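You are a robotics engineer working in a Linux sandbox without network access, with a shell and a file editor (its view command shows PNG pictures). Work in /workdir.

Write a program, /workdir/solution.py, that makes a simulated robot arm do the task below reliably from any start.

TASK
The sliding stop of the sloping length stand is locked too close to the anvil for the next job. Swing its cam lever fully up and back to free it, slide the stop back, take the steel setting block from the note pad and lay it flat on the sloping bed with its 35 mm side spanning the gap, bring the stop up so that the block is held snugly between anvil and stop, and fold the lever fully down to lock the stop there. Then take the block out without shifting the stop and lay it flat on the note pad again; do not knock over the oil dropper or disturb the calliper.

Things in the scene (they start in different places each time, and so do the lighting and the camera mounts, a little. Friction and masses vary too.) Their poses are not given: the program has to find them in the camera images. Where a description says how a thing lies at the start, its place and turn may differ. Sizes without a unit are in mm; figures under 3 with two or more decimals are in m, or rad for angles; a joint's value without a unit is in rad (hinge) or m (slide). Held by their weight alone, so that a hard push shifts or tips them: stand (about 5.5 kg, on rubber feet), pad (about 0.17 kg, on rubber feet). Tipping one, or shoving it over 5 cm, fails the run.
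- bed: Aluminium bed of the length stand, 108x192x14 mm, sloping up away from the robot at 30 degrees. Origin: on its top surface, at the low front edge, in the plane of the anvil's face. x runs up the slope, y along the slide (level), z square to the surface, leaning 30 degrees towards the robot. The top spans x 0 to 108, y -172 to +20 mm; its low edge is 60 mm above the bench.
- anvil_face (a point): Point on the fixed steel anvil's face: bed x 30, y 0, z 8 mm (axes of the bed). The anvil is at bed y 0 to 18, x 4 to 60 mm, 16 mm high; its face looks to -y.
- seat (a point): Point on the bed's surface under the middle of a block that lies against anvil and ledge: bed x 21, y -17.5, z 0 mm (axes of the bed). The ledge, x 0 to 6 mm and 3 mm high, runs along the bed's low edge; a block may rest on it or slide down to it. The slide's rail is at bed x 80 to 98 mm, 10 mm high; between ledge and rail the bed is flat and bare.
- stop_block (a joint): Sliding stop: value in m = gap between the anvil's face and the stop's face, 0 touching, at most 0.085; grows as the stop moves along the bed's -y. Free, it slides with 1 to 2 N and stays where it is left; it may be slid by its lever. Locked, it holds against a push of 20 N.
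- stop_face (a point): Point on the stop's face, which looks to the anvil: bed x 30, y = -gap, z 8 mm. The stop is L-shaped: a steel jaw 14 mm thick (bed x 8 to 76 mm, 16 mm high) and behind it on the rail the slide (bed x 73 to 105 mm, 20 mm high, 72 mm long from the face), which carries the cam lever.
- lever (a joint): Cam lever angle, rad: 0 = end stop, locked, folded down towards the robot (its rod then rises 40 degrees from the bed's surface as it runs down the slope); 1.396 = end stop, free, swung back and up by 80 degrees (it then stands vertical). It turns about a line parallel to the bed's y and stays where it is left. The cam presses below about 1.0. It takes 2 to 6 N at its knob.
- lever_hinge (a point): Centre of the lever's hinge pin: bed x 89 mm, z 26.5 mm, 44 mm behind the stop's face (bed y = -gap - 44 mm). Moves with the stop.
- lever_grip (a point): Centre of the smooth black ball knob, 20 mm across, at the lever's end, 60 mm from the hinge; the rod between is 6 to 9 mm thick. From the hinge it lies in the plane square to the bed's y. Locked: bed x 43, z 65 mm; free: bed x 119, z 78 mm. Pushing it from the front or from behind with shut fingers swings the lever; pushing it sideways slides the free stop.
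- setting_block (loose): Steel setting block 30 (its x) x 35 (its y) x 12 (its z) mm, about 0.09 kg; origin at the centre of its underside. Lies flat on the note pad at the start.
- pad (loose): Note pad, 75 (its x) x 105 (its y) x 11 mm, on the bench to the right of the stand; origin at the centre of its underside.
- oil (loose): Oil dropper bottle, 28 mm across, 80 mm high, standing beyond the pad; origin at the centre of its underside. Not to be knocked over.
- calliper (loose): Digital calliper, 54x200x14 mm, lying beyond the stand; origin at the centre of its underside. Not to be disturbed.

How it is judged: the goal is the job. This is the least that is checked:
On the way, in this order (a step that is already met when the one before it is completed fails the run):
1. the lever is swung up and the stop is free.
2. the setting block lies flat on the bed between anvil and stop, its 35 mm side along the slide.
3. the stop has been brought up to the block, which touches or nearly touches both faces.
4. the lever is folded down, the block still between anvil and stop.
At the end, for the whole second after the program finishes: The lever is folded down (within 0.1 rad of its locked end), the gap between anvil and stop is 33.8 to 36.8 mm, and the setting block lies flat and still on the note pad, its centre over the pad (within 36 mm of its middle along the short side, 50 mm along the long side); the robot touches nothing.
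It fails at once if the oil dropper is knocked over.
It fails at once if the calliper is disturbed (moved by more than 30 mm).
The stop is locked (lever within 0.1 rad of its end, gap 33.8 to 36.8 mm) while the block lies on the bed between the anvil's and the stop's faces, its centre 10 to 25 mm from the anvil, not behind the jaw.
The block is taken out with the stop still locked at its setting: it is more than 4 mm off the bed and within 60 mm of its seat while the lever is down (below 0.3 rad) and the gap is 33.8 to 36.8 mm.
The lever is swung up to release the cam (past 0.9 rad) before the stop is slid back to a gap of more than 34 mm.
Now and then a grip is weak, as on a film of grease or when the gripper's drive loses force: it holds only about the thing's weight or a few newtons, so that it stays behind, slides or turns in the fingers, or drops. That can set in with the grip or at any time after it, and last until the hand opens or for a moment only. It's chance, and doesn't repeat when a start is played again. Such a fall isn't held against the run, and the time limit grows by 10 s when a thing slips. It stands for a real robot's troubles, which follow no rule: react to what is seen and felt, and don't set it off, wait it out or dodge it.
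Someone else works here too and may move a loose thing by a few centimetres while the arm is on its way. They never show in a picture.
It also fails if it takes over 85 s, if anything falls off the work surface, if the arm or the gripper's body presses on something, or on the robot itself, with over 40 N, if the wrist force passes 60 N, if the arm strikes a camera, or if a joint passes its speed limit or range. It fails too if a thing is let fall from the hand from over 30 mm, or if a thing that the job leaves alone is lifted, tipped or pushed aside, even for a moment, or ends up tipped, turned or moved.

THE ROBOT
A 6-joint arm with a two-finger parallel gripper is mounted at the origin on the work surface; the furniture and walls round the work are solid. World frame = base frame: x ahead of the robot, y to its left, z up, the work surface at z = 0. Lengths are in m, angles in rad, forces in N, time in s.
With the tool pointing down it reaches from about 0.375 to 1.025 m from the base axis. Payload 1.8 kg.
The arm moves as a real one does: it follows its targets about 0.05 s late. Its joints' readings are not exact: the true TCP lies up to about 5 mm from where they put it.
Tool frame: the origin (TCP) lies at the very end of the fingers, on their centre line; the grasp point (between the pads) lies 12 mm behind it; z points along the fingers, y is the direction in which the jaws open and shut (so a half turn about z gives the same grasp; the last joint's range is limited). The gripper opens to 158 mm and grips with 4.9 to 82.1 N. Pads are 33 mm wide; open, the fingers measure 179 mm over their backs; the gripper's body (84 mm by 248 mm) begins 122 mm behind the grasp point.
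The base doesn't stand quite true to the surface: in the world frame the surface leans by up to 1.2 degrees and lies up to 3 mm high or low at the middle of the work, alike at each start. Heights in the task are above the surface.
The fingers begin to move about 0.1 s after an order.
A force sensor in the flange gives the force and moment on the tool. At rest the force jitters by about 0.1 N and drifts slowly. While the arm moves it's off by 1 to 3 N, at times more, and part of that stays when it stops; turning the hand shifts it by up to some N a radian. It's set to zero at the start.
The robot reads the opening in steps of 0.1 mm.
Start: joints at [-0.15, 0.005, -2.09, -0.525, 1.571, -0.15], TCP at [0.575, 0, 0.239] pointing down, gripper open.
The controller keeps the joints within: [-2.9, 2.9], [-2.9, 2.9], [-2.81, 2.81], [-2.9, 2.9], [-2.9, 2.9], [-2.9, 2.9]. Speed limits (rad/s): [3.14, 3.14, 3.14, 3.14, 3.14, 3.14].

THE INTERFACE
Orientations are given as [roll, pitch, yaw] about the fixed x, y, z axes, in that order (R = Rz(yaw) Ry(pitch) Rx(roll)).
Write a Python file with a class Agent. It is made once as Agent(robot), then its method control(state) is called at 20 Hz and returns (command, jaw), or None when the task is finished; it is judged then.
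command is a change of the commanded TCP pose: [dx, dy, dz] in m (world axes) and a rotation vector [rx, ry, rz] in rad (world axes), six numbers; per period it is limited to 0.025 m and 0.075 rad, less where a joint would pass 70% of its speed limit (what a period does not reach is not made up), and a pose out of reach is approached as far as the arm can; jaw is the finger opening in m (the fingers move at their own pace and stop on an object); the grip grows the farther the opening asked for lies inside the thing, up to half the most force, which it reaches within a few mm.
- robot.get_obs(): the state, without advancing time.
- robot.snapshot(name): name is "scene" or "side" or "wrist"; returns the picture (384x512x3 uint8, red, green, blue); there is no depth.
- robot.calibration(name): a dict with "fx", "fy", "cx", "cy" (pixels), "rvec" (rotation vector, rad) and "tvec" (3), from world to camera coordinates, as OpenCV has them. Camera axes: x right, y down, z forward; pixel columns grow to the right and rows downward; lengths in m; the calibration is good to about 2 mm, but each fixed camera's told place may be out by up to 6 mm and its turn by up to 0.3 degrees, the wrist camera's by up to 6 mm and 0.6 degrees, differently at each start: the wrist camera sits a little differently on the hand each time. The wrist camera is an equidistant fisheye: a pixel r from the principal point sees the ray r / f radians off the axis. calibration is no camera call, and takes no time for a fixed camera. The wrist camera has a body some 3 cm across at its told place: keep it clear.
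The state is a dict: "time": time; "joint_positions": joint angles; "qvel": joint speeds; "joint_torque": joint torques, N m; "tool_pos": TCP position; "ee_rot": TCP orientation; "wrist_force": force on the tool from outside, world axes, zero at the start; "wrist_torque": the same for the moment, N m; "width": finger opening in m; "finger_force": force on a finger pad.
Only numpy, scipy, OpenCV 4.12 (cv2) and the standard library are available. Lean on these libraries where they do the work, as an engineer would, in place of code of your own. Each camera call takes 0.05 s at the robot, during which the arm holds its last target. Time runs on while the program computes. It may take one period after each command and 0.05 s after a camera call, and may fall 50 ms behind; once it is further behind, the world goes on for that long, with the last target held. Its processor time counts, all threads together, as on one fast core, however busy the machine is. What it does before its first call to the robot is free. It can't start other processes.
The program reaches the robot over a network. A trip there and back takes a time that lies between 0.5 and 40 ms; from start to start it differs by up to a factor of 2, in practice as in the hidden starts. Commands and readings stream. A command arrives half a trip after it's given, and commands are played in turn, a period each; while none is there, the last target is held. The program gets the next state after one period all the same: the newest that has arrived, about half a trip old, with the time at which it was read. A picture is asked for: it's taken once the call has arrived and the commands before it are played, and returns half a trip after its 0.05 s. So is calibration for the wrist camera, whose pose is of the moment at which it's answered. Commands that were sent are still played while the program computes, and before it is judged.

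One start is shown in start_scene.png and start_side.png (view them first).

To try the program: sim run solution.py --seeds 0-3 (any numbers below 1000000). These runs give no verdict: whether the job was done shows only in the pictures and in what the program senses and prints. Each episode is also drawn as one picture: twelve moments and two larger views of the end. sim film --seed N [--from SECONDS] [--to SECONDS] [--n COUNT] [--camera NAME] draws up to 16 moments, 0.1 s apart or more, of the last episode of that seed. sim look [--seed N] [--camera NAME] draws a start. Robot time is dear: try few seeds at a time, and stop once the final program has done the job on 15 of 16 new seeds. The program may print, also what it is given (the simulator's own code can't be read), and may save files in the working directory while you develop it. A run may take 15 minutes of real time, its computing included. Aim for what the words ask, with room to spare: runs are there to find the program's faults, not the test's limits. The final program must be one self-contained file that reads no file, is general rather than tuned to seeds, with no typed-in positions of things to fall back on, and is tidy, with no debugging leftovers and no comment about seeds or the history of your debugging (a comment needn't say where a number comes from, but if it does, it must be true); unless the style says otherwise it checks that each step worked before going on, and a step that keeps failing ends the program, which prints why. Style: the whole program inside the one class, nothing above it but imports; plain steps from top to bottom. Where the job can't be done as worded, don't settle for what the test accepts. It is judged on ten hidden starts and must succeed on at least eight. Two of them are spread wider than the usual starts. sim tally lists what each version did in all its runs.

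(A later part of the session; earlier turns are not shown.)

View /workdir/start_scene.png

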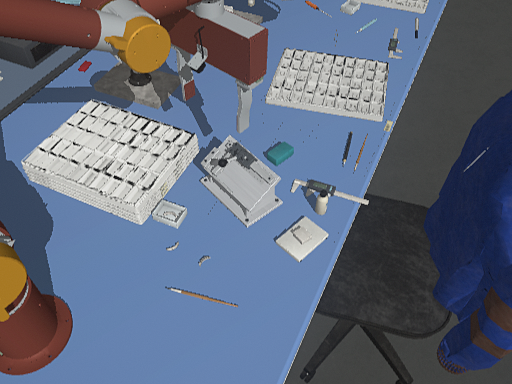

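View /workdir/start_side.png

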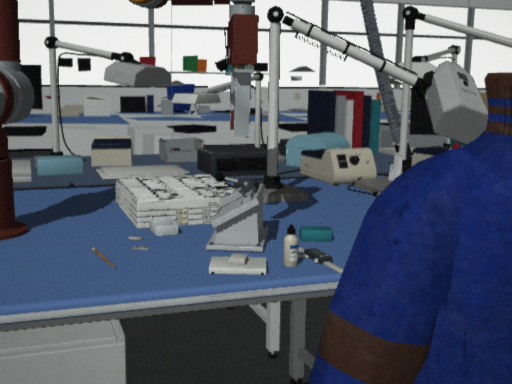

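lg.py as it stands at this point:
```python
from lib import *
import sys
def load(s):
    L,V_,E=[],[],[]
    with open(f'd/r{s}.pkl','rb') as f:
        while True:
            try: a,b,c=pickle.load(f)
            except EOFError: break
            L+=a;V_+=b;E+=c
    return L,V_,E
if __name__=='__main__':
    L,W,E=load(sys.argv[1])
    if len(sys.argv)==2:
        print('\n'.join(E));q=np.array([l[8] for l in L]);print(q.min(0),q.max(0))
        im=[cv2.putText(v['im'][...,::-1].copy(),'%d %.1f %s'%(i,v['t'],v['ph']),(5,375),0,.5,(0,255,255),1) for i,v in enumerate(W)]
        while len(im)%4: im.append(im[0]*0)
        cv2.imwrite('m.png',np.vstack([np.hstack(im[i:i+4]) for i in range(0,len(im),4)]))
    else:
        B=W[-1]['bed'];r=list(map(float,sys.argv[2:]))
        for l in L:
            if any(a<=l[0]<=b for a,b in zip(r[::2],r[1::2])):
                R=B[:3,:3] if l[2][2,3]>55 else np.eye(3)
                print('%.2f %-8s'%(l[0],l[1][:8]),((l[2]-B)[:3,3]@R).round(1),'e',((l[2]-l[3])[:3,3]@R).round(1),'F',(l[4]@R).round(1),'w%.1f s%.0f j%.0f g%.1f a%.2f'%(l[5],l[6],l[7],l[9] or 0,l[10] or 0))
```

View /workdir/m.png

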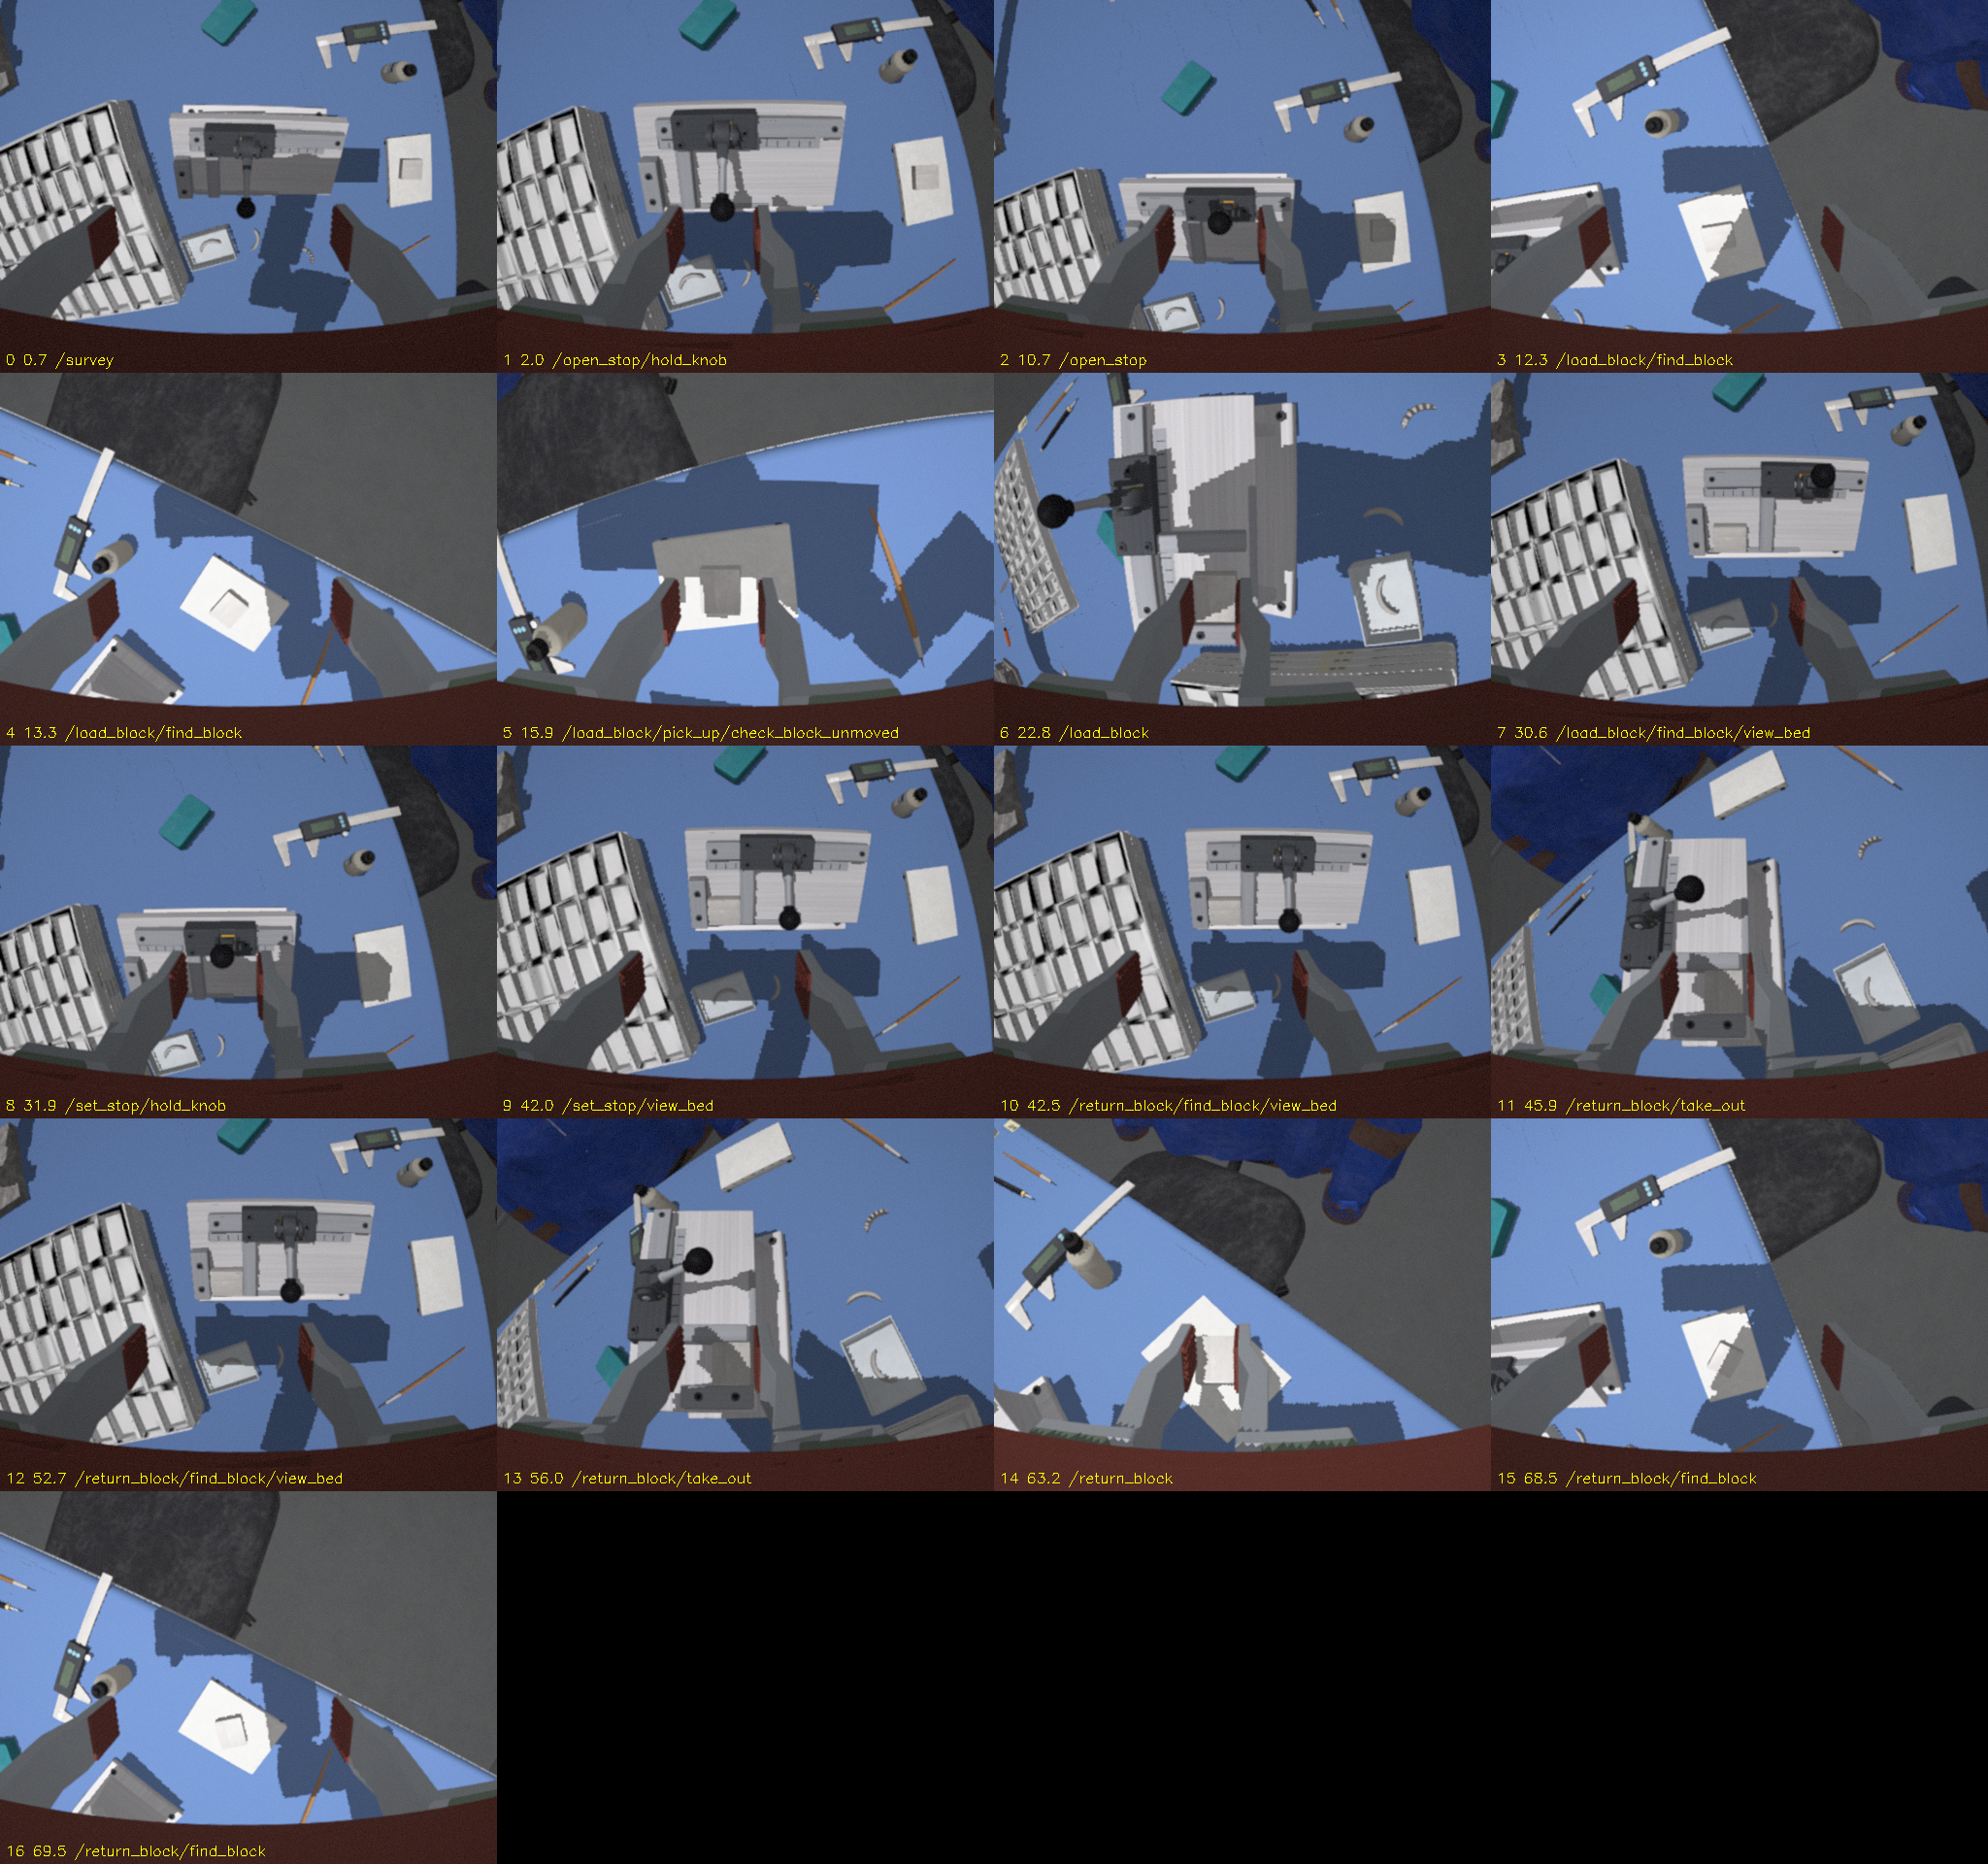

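```bash
cd /workdir; python3 lg.py 0 47 49.8 58.2 61.2 | awk 'NR%2'; echo; python3 lg.py 0 4.5 10.2 17.2 18.2 25 26.3 35.3 40.5| awk 'NR%2'
```

```text
47.02 move     [ 20.8 -27.7  13.3] e [-0.4  0.6  0. ] F [ 6.3 -8.8  1.7] w50.0 s0 j50 g35.8 a-0.10
47.12 move     [ 20.8 -27.7  12.8] e [-0.4  0.7 -0.5] F [ 6.6 -8.6  1.6] w50.0 s0 j50 g35.8 a-0.10
47.22 touch    [ 20.9 -27.7  12.8] e [-0.3  0.7 -0.4] F [ 6.5 -8.2  2. ] w50.0 s0 j50 g35.8 a-0.10
47.32 touch    [ 20.8 -27.7  12.8] e [-0.4  0.7 -0.1] F [ 6.4 -8.5  2.4] w50.0 s0 j50 g35.8 a-0.10
47.42 touch    [ 20.9 -27.7  12.8] e [-0.3  0.7  0.7] F [ 6.6 -8.6  2.4] w50.0 s0 j50 g35.8 a-0.10
47.52 touch    [ 21.2 -27.6  11.9] e [0.  0.8 0.7] F [ 6.7 -9.5  1.6] w50.0 s0 j50 g35.8 a-0.10
47.62 touch    [ 21.1 -27.5  11. ] e [-0.1  0.9  0.5] F [ 6.6 -9.3  1.8] w50.0 s0 j50 g35.8 a-0.10
47.72 touch    [ 21.  -27.4  10.2] e [-0.1  1.   0.5] F [ 6.4 -9.2  2.3] w50.0 s0 j50 g35.8 a-0.10
47.82 touch    [ 21.  -27.8   9.4] e [-0.2  0.6  0.5] F [ 6.9 -9.5  1.7] w50.0 s0 j50 g35.8 a-0.10
47.92 touch    [ 21.  -28.1   8.6] e [-0.2  0.3  0.5] F [ 7.4 -8.8  1.6] w50.0 s0 j50 g35.8 a-0.10
48.02 touch    [ 21.1 -28.4   7.9] e [-0.1 -0.   0.6] F [ 7.2 -8.3  2.6] w49.9 s1 j50 g35.8 a-0.10
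48.12 touch    [ 21.2 -28.6   7.6] e [ 0.1 -0.2 -4.2] F [ 4.8 -7.1  6.5] w49.9 s3 j50 g35.8 a-0.10
48.22 touch    [ 21.5 -28.    8.3] e [ 0.4  0.3 -3.5] F [ 5.  -9.4 -1.9] w49.9 s0 j50 g35.8 a-0.10
48.32 touch    [ 23.6 -27.2  10.2] e [ 2.5  1.2 -1.6] F [ 6.7 -8.3  0.3] w49.9 s0 j50 g35.8 a-0.10
48.42 close_fi [ 22.5 -27.7  10.4] e [ 1.4  0.7 -1.4] F [ 8.2 -7.9  1.9] w50.0 s0 j36 g35.8 a-0.10
48.52 close_fi [ 21.4 -28.4  10.4] e [ 0.3 -0.1 -1.3] F [ 7.2 -9.5  1.8] w45.1 s0 j36 g35.8 a-0.10
48.62 close_fi [ 21.2 -28.4  10.8] e [ 0.  -0.1 -1. ] F [ 6.6 -9.8  1.6] w37.0 s0 j35 g35.8 a-0.10
48.72 close_fi [ 21.  -28.1  10.9] e [-0.1  0.3 -0.9] F [ 6.9 -8.4  1.7] w36.1 s0 j33 g35.8 a-0.10
48.82 close_fi [ 21.  -28.3  11. ] e [-0.1  0.  -0.7] F [ 7.2 -8.5  1.6] w34.5 s0 j31 g35.8 a-0.10
48.92 close_fi [ 21.  -28.5  11.1] e [-0.2 -0.1 -0.6] F [ 7.  -8.7  1.3] w32.6 s0 j29 g35.8 a-0.10
49.02 close_fi [ 20.5 -28.4  11.1] e [-0.7 -0.  -0.7] F [ 6.2 -8.3  2.8] w30.7 s1 j20 g35.8 a-0.10
49.12 close_fi [ 20.2 -28.4  11. ] e [-0.9 -0.  -0.7] F [ 5.7 -8.5  2.5] w29.0 s25 j20 g35.8 a-0.10
49.22 close_fi [ 20.3 -28.4  11. ] e [-0.9 -0.  -0.7] F [ 5.  -7.9  2.7] w28.6 s31 j20 g35.8 a-0.10
49.32 take_out [ 20.2 -28.4  11.1] e [-1.  -0.1 -0.9] F [ 5.2 -8.   2.3] w29.5 s9 j20 g35.8 a-0.10
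49.42 take_out [ 20.2 -28.5  11.1] e [-1.3 -0.1 -1.9] F [ 5.5 -8.3  1.5] w29.5 s9 j20 g35.8 a-0.10
49.52 take_out [ 20.3 -28.9  12.1] e [-1.7 -0.5 -2.7] F [ 4.  -9.1  1. ] w29.3 s9 j20 g35.8 a-0.10
49.62 take_out [ 20.5 -28.9  13.9] e [-2.2 -0.5 -2.9] F [ 3.1 -9.3  0.2] w28.5 s9 j20 g35.8 a-0.10
49.72 move     [ 23.7 -29.5  17.5] e [-0.  -1.2 -1.8] F [ 7.9 -9.1  2.2] w22.1 s0 j20 g35.8 a-0.10
58.20 touch    [ 22.3 -27.5   7.8] e [-0.2  0.1  0.5] F [ 6.3 -8.9  2.7] w50.0 s0 j50 g35.5 a-0.10
58.30 touch    [ 22.5 -27.7   7.4] e [-0.  -0.1 -4.2] F [ 5.  -7.6  6.1] w49.9 s2 j50 g35.5 a-0.10
58.40 touch    [ 22.9 -27.2   8.2] e [ 0.4  0.4 -3.4] F [ 4.9 -8.4 -1.2] w49.9 s0 j50 g35.5 a-0.10
58.50 touch    [ 25.2 -26.5  10.1] e [ 2.6  1.1 -1.5] F [ 7.1 -7.   0.3] w49.9 s0 j50 g35.5 a-0.10
58.60 close_fi [ 23.9 -26.9  10.3] e [ 1.4  0.6 -1.3] F [ 7.3 -7.8  2.2] w50.0 s0 j36 g35.5 a-0.10
58.70 close_fi [ 22.9 -27.7  10.4] e [ 0.3 -0.1 -1.2] F [ 6.8 -9.2  1.6] w45.1 s0 j36 g35.5 a-0.10
58.80 close_fi [ 22.6 -27.7  10.7] e [ 0.1 -0.1 -0.9] F [ 7.  -8.7  1.6] w37.0 s0 j35 g35.5 a-0.10
58.90 close_fi [ 22.5 -27.4  10.8] e [-0.   0.2 -0.8] F [ 6.2 -7.5  1.3] w36.1 s0 j33 g35.5 a-0.10
59.00 close_fi [ 22.4 -27.6  10.9] e [-0.1  0.  -0.6] F [ 6.4 -8.7  1.5] w34.5 s0 j31 g35.5 a-0.10
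59.10 close_fi [ 21.7 -27.5  10.8] e [-0.8  0.1 -0.8] F [ 5.  -8.7  2.4] w32.6 s1 j29 g35.5 a-0.10
59.20 close_fi [ 20.8 -27.5  10.8] e [-1.6  0.  -0.8] F [ 3.4 -7.6  4.1] w30.7 s2 j20 g35.5 a-0.10
59.30 close_fi [ 20.6 -27.6  10.7] e [-1.9  0.  -0.9] F [ 3.2 -7.4  3.9] w29.0 s26 j20 g35.5 a-0.10
59.40 close_fi [ 20.5 -27.6  10.7] e [-1.9  0.  -0.9] F [ 3.6 -7.1  3.7] w28.5 s41 j20 g35.5 a-0.10
59.50 take_out [ 20.5 -27.7  10.7] e [-1.9 -0.1 -1.1] F [ 3.6 -8.   2. ] w29.5 s10 j20 g35.5 a-0.10
59.60 take_out [ 20.6 -27.7  10.7] e [-2.2 -0.1 -2.1] F [ 3.5 -8.5  0.7] w29.5 s10 j20 g35.5 a-0.10
59.70 take_out [ 21.6 -27.9  11.9] e [-1.7 -0.4 -2.7] F [ 3.4 -8.7 -0.6] w29.4 s10 j20 g35.5 a-0.10
59.80 take_out [ 22.8 -27.9  13.5] e [-1.1 -0.3 -3.1] F [  3.9 -10.6  -2.3] w27.9 s41 j20 g35.5 a-0.10
59.90 take_out [ 23.8 -27.9  15.9] e [-0.7 -0.3 -2.7] F [  5.1 -10.8  -2.6] w27.8 s41 j20 g35.5 a-0.10
60.00 take_out [ 24.6 -27.9  18.1] e [-0.5 -0.3 -2.5] F [  5.3 -10.5  -3.2] w27.8 s41 j20 g35.5 a-0.10
60.10 take_out [ 25.2 -27.8  20.2] e [-0.5 -0.2 -2.4] F [ 5.3 -9.9 -3. ] w27.8 s41 j20 g35.5 a-0.10
60.20 take_out [ 25.8 -27.8  22.2] e [-0.4 -0.2 -2.4] F [ 5.4 -8.4 -1.4] w27.8 s41 j20 g35.5 a-0.10
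60.30 take_out [ 26.4 -27.9  24.2] e [-0.5 -0.3 -2.3] F [ 5.1 -8.3 -1. ] w27.8 s41 j20 g35.5 a-0.10
60.40 take_out [ 27.1 -28.   26.4] e [-0.4 -0.4 -2.2] F [ 5.1 -8.4 -0.7] w27.8 s41 j20 g35.5 a-0.10
60.50 take_out [ 27.9 -28.1  28.6] e [-0.2 -0.5 -2. ] F [ 5.8 -8.2 -0.4] w27.8 s41 j20 g35.5 a-0.10
60.60 move     [ 28.6 -29.   30.9] e [ 0.8 -1.4 -1.3] F [  6.2 -10.    0.7] w27.9 s41 j20 g35.5 a-0.10
60.70 move     [ 27.4 -29.1  32.2] e [ 2.7 -1.4 -3.3] F [ 6.2 -9.1  0.4] w27.9 s41 j20 g35.5 a-0.10
60.80 move     [ 23.  -28.6  34.5] e [ 3.9 -0.6 -6.9] F [ 6.5 -8.4 -0.6] w27.9 s41 j20 g35.5 a-0.10
60.90 move     [ 16.9 -28.   40.2] e [ 5.3  0.3 -9.1] F [ 8.8 -8.1 -0.3] w27.9 s41 j20 g35.5 a-0.10
61.00 move     [  6.4 -28.7  49.2] e [ 2.4  0.  -8.3] F [ 5.6 -9.9 -0.6] w27.9 s41 j20 g35.5 a-0.10
61.10 move     [ -1.3 -29.1  58. ] e [ 2.8 -0.  -8.1] F [ 6.7 -8.7 -1.5] w27.9 s41 j20 g35.5 a-0.10
61.20 move     [ -9.7 -29.5  66.6] e [ 3.2  0.1 -8.7] F [ 6.4 -9.4 -2.7] w27.9 s41 j20 g35.5 a-0.10

4.51 close_fi [ 37.  -62.8  50. ] e [-0.2 -0.2 -0.4] F [-0.  -0.6 -0.5] w18.2 s41 j10 g16.0 a0.00
4.61 swing_le [ 37.1 -62.8  50. ] e [-0.7 -0.2 -1.1] F [-0.1 -0.5 -0.5] w18.2 s41 j10 g16.0 a0.01
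4.71 swing_le [ 37.5 -62.8  50.6] e [-1.8 -0.  -2.1] F [ 1.3 -0.9 -6.9] w18.2 s41 j10 g16.0 a0.05
4.81 swing_le [ 38.7 -62.8  52.3] e [-3.1  0.2 -2.5] F [ 4.  -1.9 -7.9] w18.2 s41 j10 g16.0 a0.11
4.91 swing_le [ 40.1 -62.7  54.1] e [-5.3  0.6 -3.3] F [  5.5  -2.  -15.1] w18.2 s41 j10 g16.0 a0.18
5.01 swing_le [ 42.2 -62.6  56.4] e [-6.7  0.9 -3.4] F [  2.8  -1.1 -13.1] w18.2 s41 j10 g16.0 a0.25
5.11 swing_le [ 44.4 -62.7  58.5] e [-8.1  0.9 -3.5] F [-0.7  0.2 -6.3] w18.2 s41 j10 g16.0 a0.32
5.21 swing_le [ 46.  -62.7  59.9] e [-10.3   1.1  -4.1] F [ -1.9   0.5 -10.8] w18.2 s41 j10 g16.0 a0.39
5.31 swing_le [ 49.5 -63.   62.1] e [-10.4   0.8  -4. ] F [-7.5  4.2 -1. ] w18.2 s41 j10 g16.0 a0.46
5.41 swing_le [ 52.6 -63.1  63.9] e [-11.    0.7  -4.1] F [-8.9  5.2  2.7] w18.2 s41 j10 g16.0 a0.53
5.51 swing_le [ 55.4 -63.   65.4] e [-12.1   0.6  -4.2] F [-10.1   4.7   0.9] w18.2 s41 j10 g16.0 a0.60
5.61 swing_le [ 61.1 -63.   67.9] e [-10.2   0.5  -3.3] F [-8.   6.2  6.3] w18.2 s41 j10 g16.0 a0.67
5.71 swing_le [ 64.7 -62.9  69.2] e [-10.7   0.4  -3.1] F [-8.   4.4  1. ] w18.2 s41 j10 g16.0 a0.74
5.81 swing_le [ 69.4 -62.8  70.6] e [-10.1   0.3  -2.6] F [-7.7  5.8  5.6] w18.2 s41 j10 g16.0 a0.81
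5.91 swing_le [ 73.9 -62.7  71.6] e [-9.6  0.2 -2.2] F [-7.1  4.3  5.9] w18.2 s41 j10 g16.0 a0.88
6.01 swing_le [ 79.1 -62.6  72.6] e [-8.7  0.2 -1.5] F [-6.3  5.2  2.2] w18.2 s41 j10 g16.0 a0.95
6.11 swing_le [ 83.7 -62.4  73.3] e [-8.3  0.2 -0.3] F [-4.5  3.9 -5.3] w18.2 s41 j10 g16.0 a1.02
6.21 swing_le [ 89.  -62.4  73.9] e [-7.2  0.1  1.2] F [-4.7  3.2 -5.4] w18.2 s41 j10 g16.0 a1.09
6.31 swing_le [ 95.8 -63.8  73.7] e [-4.4 -1.3  2. ] F [-4.6  2.6 -1.1] w18.2 s41 j10 g16.0 a1.16
6.41 swing_le [101.6 -64.6  73. ] e [-2.7 -2.2  2.4] F [-3.6  1.   2.1] w18.2 s41 j10 g16.0 a1.23
6.51 swing_le [106.6 -64.5  71.9] e [-1.2 -2.1  2.4] F [-3.6  0.3  5.4] w18.2 s41 j10 g16.0 a1.29
6.61 swing_le [110.7 -64.4  70.7] e [ 0.6 -1.9  1.9] F [-1.9  0.2  6.6] w18.2 s41 j10 g16.0 a1.33
6.71 swing_le [113.  -64.3  69.8] e [ 1.5 -1.9  1.4] F [-1.   0.2  7.8] w18.2 s41 j10 g16.0 a1.35
6.81 swing_le [114.3 -64.2  69.3] e [ 1.8 -1.8  1.1] F [-2.  -0.8  7.5] w18.2 s41 j10 g16.0 a1.37
6.91 swing_le [115.  -64.2  69.1] e [ 1.6 -1.8  0.9] F [-2.  -0.1  7.7] w18.2 s41 j10 g16.0 a1.38
7.01 swing_le [115.5 -64.2  68.8] e [ 1.3 -1.7  0.9] F [-2.  -0.8  7.2] w18.2 s41 j10 g16.0 a1.40
7.11 swing_le [116.2 -64.1  68.6] e [ 1.1 -1.7  0.8] F [-2.1 -0.5  7.5] w18.2 s41 j10 g16.0 a1.41
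7.21 swing_le [116.8 -64.1  68.3] e [ 0.9 -1.7  0.7] F [-1.7 -0.5  7. ] w18.2 s41 j10 g16.0 a1.42
7.31 swing_le [117.4 -64.1  68. ] e [ 0.7 -1.5  0.6] F [-1.1 -1.2  6.8] w18.2 s41 j10 g16.0 a1.44
7.41 swing_le [118.1 -64.   67.7] e [ 0.5 -1.4  0.6] F [-1.3 -1.3  6.8] w18.2 s41 j10 g16.0 a1.45
7.51 swing_le [118.8 -64.   67.4] e [ 0.4 -1.4  0.5] F [-0.9 -0.8  6.8] w18.2 s41 j10 g16.0 a1.47
7.61 swing_le [119.5 -63.9  67.1] e [ 0.3 -1.3  0.4] F [-0.7 -0.8  6.5] w18.2 s41 j10 g16.0 a1.48
7.71 swing_le [120.1 -63.9  66.7] e [ 0.1 -1.2  0.4] F [-0.9 -0.6  6.3] w18.2 s41 j10 g16.0 a1.49
7.81 swing_le [120.7 -63.8  66.4] e [-0.1 -1.1  0.3] F [-0.5 -0.7  6.4] w18.2 s41 j10 g16.0 a1.51
7.91 swing_le [121.4 -63.7  66.1] e [-0.2 -1.   0.3] F [-0.4 -0.7  6.6] w18.2 s41 j10 g16.0 a1.52
8.01 swing_le [122.1 -63.7  65.7] e [-0.3 -0.9  0.2] F [-0.8 -1.1  6.9] w18.2 s41 j10 g16.0 a1.54
8.11 swing_le [122.7 -63.6  65.4] e [-0.5 -0.8  0.1] F [-0.3 -0.7  6.7] w18.2 s41 j10 g16.0 a1.55
8.21 swing_le [123.3 -63.5  65. ] e [-0.6 -0.7  0.1] F [-0.7 -1.   7.2] w18.2 s41 j10 g16.0 a1.56
8.31 swing_le [123.9 -63.5  64.6] e [-0.9 -0.7 -0. ] F [-1.6 -1.1  9.3] w18.2 s41 j10 g16.0 a1.58
8.41 slide_st [124.2 -63.5  64.4] e [ 0.9  0.9 -1.2] F [-2.9 -0.9 12. ] w18.2 s41 j10 g17.5 a1.58
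8.51 slide_st [124.2 -63.5  64.4] e [ 1.   3.9 -1.6] F [-2.1 -0.8 11.5] w18.2 s41 j10 g20.5 a1.58
8.61 slide_st [124.2 -63.6  64.4] e [ 1.1  6.8 -2.1] F [-1.8  0.2 12.6] w18.2 s41 j10 g23.5 a1.58
8.71 slide_st [124.1 -64.5  64.4] e [ 1.2  8.9 -2.7] F [-0.3  2.  12.9] w18.2 s41 j10 g26.5 a1.58
8.81 slide_st [124.  -67.3  64.6] e [ 1.   9.1 -2.8] F [1.5 1.7 9.4] w18.2 s41 j10 g29.5 a1.58
8.91 slide_st [123.8 -69.6  64.8] e [ 0.7  9.8 -2.9] F [2.5 1.7 7.4] w18.2 s41 j10 g32.5 a1.58
9.01 slide_st [123.8 -72.7  64.9] e [ 0.6  9.8 -3. ] F [2.3 1.3 6.2] w18.2 s41 j10 g35.5 a1.58
9.11 slide_st [123.7 -75.5  65. ] e [ 0.5  9.9 -2.9] F [2.  1.4 4.8] w18.2 s41 j10 g38.5 a1.58
9.21 slide_st [123.4 -78.8  65.2] e [ 0.2  9.7 -2.8] F [2.2 1.9 4.9] w18.2 s41 j10 g41.5 a1.58
9.31 slide_st [123.  -83.7  65.5] e [-0.4  7.8 -2.5] F [2.4 1.2 3.7] w18.2 s41 j10 g44.5 a1.58
9.41 slide_st [122.2 -88.2  66. ] e [-1.1  6.3 -2. ] F [1.4 1.8 2.7] w18.2 s41 j10 g47.5 a1.58
9.51 slide_st [121.8 -92.7  66.3] e [-1.5  4.8 -1.6] F [1.5 1.7 0.2] w18.2 s41 j10 g50.5 a1.58
9.61 slide_st [121.5 -96.7  66.6] e [-1.8  3.8 -1.2] F [ 1.3  1.1 -0.4] w18.2 s41 j10 g53.5 a1.58
9.71 leave_kn [ 121.3 -100.    66.7] e [-2.   0.5 -1. ] F [-0.2  0.9 -2.7] w18.2 s41 j10 g53.5 a1.58
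9.81 open_fin [ 121.2 -101.    66.8] e [-2.1 -0.5 -0.9] F [-0.   0.3 -3.4] w18.2 s41 j60 g53.5 a1.58
9.91 open_fin [ 121.6 -101.3   67.1] e [-1.6 -0.8 -0.7] F [-0.   0.3  0.8] w23.1 s0 j60 g53.5 a1.58
10.01 open_fin [ 123.3 -101.4   67.6] e [-0.  -1.  -0.2] F [-0.  -0.2  0.6] w48.2 s0 j60 g53.5 a1.58
10.11 move     [ 123.1 -101.3   67.5] e [-1.6 -0.6 -5.7] F [0.2 0.5 0.7] w58.6 s0 j60 g53.5 a1.58
17.21 touch    [  25.8 -307.3  -53.2] e [ 0.2  0.3 -0.6] F [ 6.1 -9.1  0.1] w56.0 s0 j56 g51.8 a1.38
17.31 touch    [  25.8 -307.3  -53.2] e [0.2 0.3 0.2] F [ 5.6 -9.3  0.1] w56.0 s0 j56 g51.8 a1.38
17.41 touch    [  26.2 -307.6  -53.3] e [ 0.6 -0.   0.8] F [ 6.4 -9.8  0. ] w56.0 s0 j56 g51.8 a1.38
17.51 touch    [  26.  -307.5  -54.4] e [0.3 0.1 0.6] F [  5.7 -10.4  -0.9] w56.0 s0 j56 g51.8 a1.38
17.61 touch    [  26.1 -307.6  -55.2] e [ 0.4 -0.   0.6] F [ 5.2 -9.1 -1. ] w56.0 s0 j56 g51.8 a1.38
17.71 touch    [  26.  -307.5  -56.1] e [ 0.4  0.1 -4.2] F [ 4.5 -7.9  3.7] w56.0 s2 j56 g51.8 a1.38
17.81 touch    [  25.7 -307.2  -55.5] e [ 0.1  0.4 -3.7] F [ 6.  -8.2 -2.2] w56.0 s0 j56 g51.8 a1.38
17.91 touch    [  27.2 -307.9  -53. ] e [ 1.6 -0.3 -1.2] F [ 8.5 -9.3  0.4] w56.0 s0 j56 g51.8 a1.38
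18.01 close_fi [  24.8 -306.6  -54.9] e [-0.8  1.  -3. ] F [ 6.2 -8.7 -0.9] w56.0 s0 j36 g51.8 a1.38
18.11 close_fi [  25.7 -307.3  -53.4] e [ 0.1  0.3 -1.5] F [ 6.3 -9.1  0.2] w51.1 s0 j36 g51.8 a1.38
25.02 touch    [ 23.8 -26.3   1.9] e [-0.3 -0.   0.3] F [ 6.2 -9.2  0.2] w29.6 s41 j20 g51.8 a1.38
25.12 touch    [ 24.  -26.3   1.3] e [-0.2 -0.   0.5] F [ 5.7 -9.2  2.5] w29.6 s41 j20 g51.8 a1.38
25.22 touch    [ 24.1 -26.3   1.2] e [ 0.  -0.  -0.6] F [ 4.3 -8.9  8.5] w29.6 s41 j20 g51.8 a1.38
25.32 touch    [ 24.2 -26.3   1.2] e [ 0.1 -0.  -0.6] F [ 4.6 -8.8  7.3] w29.6 s41 j20 g51.8 a1.38
25.42 touch    [ 24.2 -26.3   1.2] e [ 0.1  0.  -0.6] F [ 4.7 -8.8  7.1] w29.6 s41 j20 g51.8 a1.38
25.52 touch    [ 24.2 -26.3   1.2] e [ 0.5  0.  -0.6] F [ 4.6 -8.7  7.2] w29.6 s41 j20 g51.8 a1.38
25.62 touch    [ 24.2 -26.3   1.2] e [ 1.3  0.  -0.6] F [ 4.8 -9.   7.2] w29.6 s41 j20 g51.8 a1.38
25.72 touch    [ 24.2 -26.3   1.2] e [ 2.1  0.  -0.6] F [ 4.5 -8.7  7.5] w29.6 s41 j20 g51.8 a1.38
25.82 touch    [ 24.2 -26.3   1.3] e [ 2.9  0.  -0.5] F [ 6.3 -9.2  2.7] w29.6 s41 j20 g51.8 a1.38
25.92 touch    [ 22.9 -26.    1.3] e [ 2.4  0.4 -0.5] F [ 6.6 -8.8  1.2] w29.6 s41 j20 g51.8 a1.38
26.02 touch    [ 21.3 -25.7   1.2] e [ 1.6  0.6 -0.5] F [ 7.  -8.9  2.2] w29.6 s41 j20 g51.8 a1.38
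26.12 open_fin [ 20.9 -25.5   1.3] e [ 1.6  0.8 -0.4] F [ 9.6 -9.4  0.2] w29.6 s41 j44 g51.8 a1.38
26.22 open_fin [ 20.8 -25.4   1.4] e [ 1.5  0.9 -0.3] F [10.6 -9.9 -0.3] w29.6 s41 j44 g51.8 a1.38
35.32 slide_st [112.1 -85.   69.3] e [-0.4 -2.2 -0.4] F [-1.  -1.8  1.2] w18.2 s41 j10 g41.2 a1.36
35.42 slide_st [112.1 -83.   69.3] e [-0.4 -2.2 -0.4] F [-1.2 -2.8  1. ] w18.2 s41 j10 g39.2 a1.36
35.52 slide_st [112.1 -81.   69.2] e [-0.5 -1.5 -0.4] F [-1.  -2.4  1.4] w18.2 s41 j10 g38.0 a1.36
35.62 slide_st [112.1 -79.1  69.2] e [-0.4 -0.2 -0.5] F [-1.3 -1.4  1.7] w18.2 s41 j10 g37.4 a1.36
35.72 slide_st [112.1 -79.   69.2] e [-0.4 -0.7 -0.4] F [-1.4 -2.1  1.6] w18.2 s41 j10 g36.8 a1.36
35.82 slide_st [112.1 -78.5  69.2] e [-0.3 -0.8 -0.4] F [-1.7 -2.6  1.6] w18.2 s41 j10 g36.2 a1.36
35.92 slide_st [112.1 -78.4  69.2] e [-0.4 -1.3 -0.4] F [-1.2 -3.4  1. ] w18.2 s41 j10 g35.6 a1.36
36.02 slide_st [112.1 -78.3  69.2] e [-0.4 -1.8 -0.4] F [-0.7 -4.6  0.4] w18.2 s41 j10 g35.0 a1.36
36.12 slide_st [112.1 -78.2  69.3] e [-0.4 -2.3 -0.3] F [-0.1 -5.6 -0.7] w18.2 s41 j10 g34.4 a1.36
36.22 slide_st [112.  -78.1  69.3] e [-0.4 -2.8 -0.2] F [ 0.4 -6.5 -1.5] w18.2 s41 j10 g33.8 a1.36
36.32 swing_le [112.  -78.   69.3] e [ 0.4 -2.7 -0.5] F [ 0.3 -6.9 -2.5] w18.2 s41 j10 g33.8 a1.34
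36.42 swing_le [111.6 -78.   69.6] e [ 1.9 -2.6 -1. ] F [ 0.4 -7.1 -3.5] w18.2 s41 j10 g33.8 a1.31
36.52 swing_le [109.9 -77.9  70.3] e [ 3.4 -2.4 -1.2] F [ 1.6 -8.3 -5.1] w18.2 s41 j10 g33.8 a1.26
36.62 swing_le [107.1 -77.8  71.5] e [ 4.8 -2.2 -1.1] F [ 1.8 -9.3 -6. ] w18.2 s41 j10 g33.8 a1.19
36.72 swing_le [103.4 -77.7  72.8] e [ 5.3 -1.7 -0.5] F [  2.1 -11.2  -6. ] w18.2 s41 j10 g33.8 a1.12
36.82 swing_le [ 99.9 -77.7  73.8] e [ 6.  -1.5  0.1] F [  4.1 -11.3  -5.2] w18.2 s41 j10 g33.8 a1.05
36.92 swing_le [ 96.5 -77.9  74.6] e [ 6.8 -1.4  0.7] F [  4.1 -10.2  -4.6] w18.2 s41 j10 g33.8 a0.98
37.02 swing_le [ 93.2 -78.   75.2] e [ 7.7 -1.3  1.3] F [ 4.  -9.5 -3.1] w18.2 s41 j10 g33.8 a0.91
37.12 swing_le [ 89.9 -78.2  75.6] e [ 8.6 -1.2  1.9] F [ 4.8 -9.  -0.3] w18.2 s41 j10 g33.8 a0.84
37.22 swing_le [ 86.8 -78.3  75.7] e [ 9.7 -1.2  2.5] F [ 5.3 -9.5  1.8] w18.2 s41 j10 g33.8 a0.77
37.32 swing_le [ 83.9 -78.4  75.8] e [10.9 -1.1  3.2] F [ 5.  -8.8  3.9] w18.2 s41 j10 g33.8 a0.70
37.42 swing_le [ 81.  -78.5  75.6] e [12.1 -1.1  3.9] F [ 6.  -7.6  7.2] w18.2 s41 j10 g33.8 a0.63
37.52 swing_le [ 78.  -78.6  75.3] e [13.2 -0.9  4.6] F [ 5.4 -7.2  9.9] w18.2 s41 j10 g33.8 a0.56
37.62 swing_le [ 74.5 -78.7  74.9] e [13.6 -0.5  5.4] F [ 5.1 -7.4  8.6] w18.2 s41 j10 g33.8 a0.49
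37.72 swing_le [ 70.9 -78.8  74.3] e [13.9 -0.2  6.5] F [ 5.5 -7.2  6.2] w18.2 s41 j10 g33.8 a0.42
37.82 swing_le [ 68.4 -79.   73.6] e [15.1  0.   7.4] F [ 4.2 -4.3 15.1] w18.2 s41 j10 g33.8 a0.35
37.92 swing_le [ 66.7 -79.3  72.7] e [17.3  0.   8.3] F [ 2.4 -2.9 22.3] w18.2 s41 j10 g33.8 a0.28
38.02 swing_le [ 60.4 -79.4  70.3] e [14.7  0.2  7.7] F [ 0.6 -3.1 21. ] w18.2 s41 j10 g33.8 a0.21
38.12 swing_le [ 58.  -79.6  68.9] e [15.8  0.3  8.5] F [ 0.9 -3.5 22.3] w18.2 s41 j10 g33.8 a0.14
38.22 swing_le [ 50.7 -79.5  65.1] e [10.8  0.6  6.4] F [ 1.3 -4.9 10.6] w18.2 s41 j10 g33.8 a0.09
38.32 swing_le [ 48.  -79.7  63.2] e [9.8 0.6 5.6] F [ 0.  -2.2 17.2] w18.2 s41 j10 g33.8 a0.06
38.42 swing_le [ 46.9 -79.8  62.3] e [10.   0.8  5. ] F [-0.5 -2.7 21.5] w18.2 s41 j10 g33.8 a0.04
38.52 swing_le [ 44.8 -79.6  61.2] e [8.7 1.1 4.4] F [ 3.2 -5.   1.5] w18.2 s41 j10 g33.8 a0.02
38.62 swing_le [ 43.5 -79.7  60.4] e [7.8 1.4 4.3] F [ 2.5 -5.2  0.9] w18.2 s41 j10 g33.8 a0.01
38.72 swing_le [ 42.7 -79.8  59.6] e [7.6 1.4 4.1] F [ 0.9 -3.1  9.1] w18.2 s41 j10 g33.8 a-0.01
38.82 swing_le [ 41.9 -79.9  58.8] e [7.5 1.5 3.8] F [ 0.1 -2.8 12.5] w18.2 s41 j10 g33.8 a-0.02
38.92 swing_le [ 41.5 -80.   58.5] e [7.9 1.6 3.9] F [ 0.4 -2.1 14.6] w18.2 s41 j10 g33.8 a-0.03
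39.02 swing_le [ 41.1 -80.   58.1] e [8.3 1.7 4. ] F [ 0.6 -1.6 15.3] w18.2 s41 j10 g33.8 a-0.05
39.12 swing_le [ 39.  -79.7  56.8] e [6.7 2.1 3.3] F [ 3.2 -3.4 -1.9] w18.2 s41 j10 g33.8 a-0.06
39.22 swing_le [ 38.3 -79.8  55.9] e [6.4 2.1 3.2] F [ 1.7 -1.8  7.3] w18.2 s41 j10 g33.8 a-0.08
39.32 swing_le [ 36.4 -79.9  54.4] e [5.  2.1 2.4] F [ 3.4 -2.8  3.3] w18.2 s41 j10 g33.8 a-0.09
39.42 swing_le [ 34.9 -80.   53. ] e [3.9 2.2 1.7] F [ 4.5 -1.8  3.2] w18.2 s41 j10 g33.8 a-0.10
39.52 swing_le [ 33.4 -80.   51.6] e [2.8 2.2 1. ] F [ 4.3 -0.3  1.8] w18.2 s41 j10 g33.8 a-0.12
39.62 swing_le [ 32.2 -80.1  50.4] e [1.9 2.1 0.6] F [6.  0.2 2.1] w18.2 s41 j10 g33.8 a-0.13
39.72 swing_le [ 31.2 -80.2  49.3] e [1.2 2.1 0.3] F [ 5.3 -0.   1.9] w18.2 s41 j10 g33.8 a-0.15
39.82 swing_le [ 30.5 -80.3  48.4] e [0.9 2.  0.2] F [4.6 1.5 6.4] w18.2 s41 j10 g33.8 a-0.16
39.92 swing_le [ 30.3 -80.5  48. ] e [1.2 1.7 0.4] F [ 3.1  3.5 11.9] w18.2 s41 j10 g33.8 a-0.17
40.02 swing_le [ 30.1 -80.6  47.6] e [1.6 1.5 0.6] F [ 2.4  2.6 14.3] w18.2 s41 j10 g33.8 a-0.19
40.12 swing_le [ 30.  -80.7  47.3] e [2.3 1.3 0.8] F [ 1.1  2.8 18.6] w18.2 s41 j10 g33.8 a-0.20
40.22 leave_kn [ 29.8 -80.6  47.1] e [ 1.2  1.3 -0.6] F [ 3.3  2.6 13.9] w18.2 s41 j10 g33.8 a-0.20
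40.32 open_fin [ 29.6 -80.6  47. ] e [ 1.   1.3 -0.7] F [ 2.9  1.8 12. ] w18.2 s41 j60 g33.8 a-0.20
40.42 open_fin [ 29.6 -80.6  47. ] e [ 1.   1.3 -0.7] F [ 3.1  2.6 13.6] w18.2 s41 j60 g33.8 a-0.20
```

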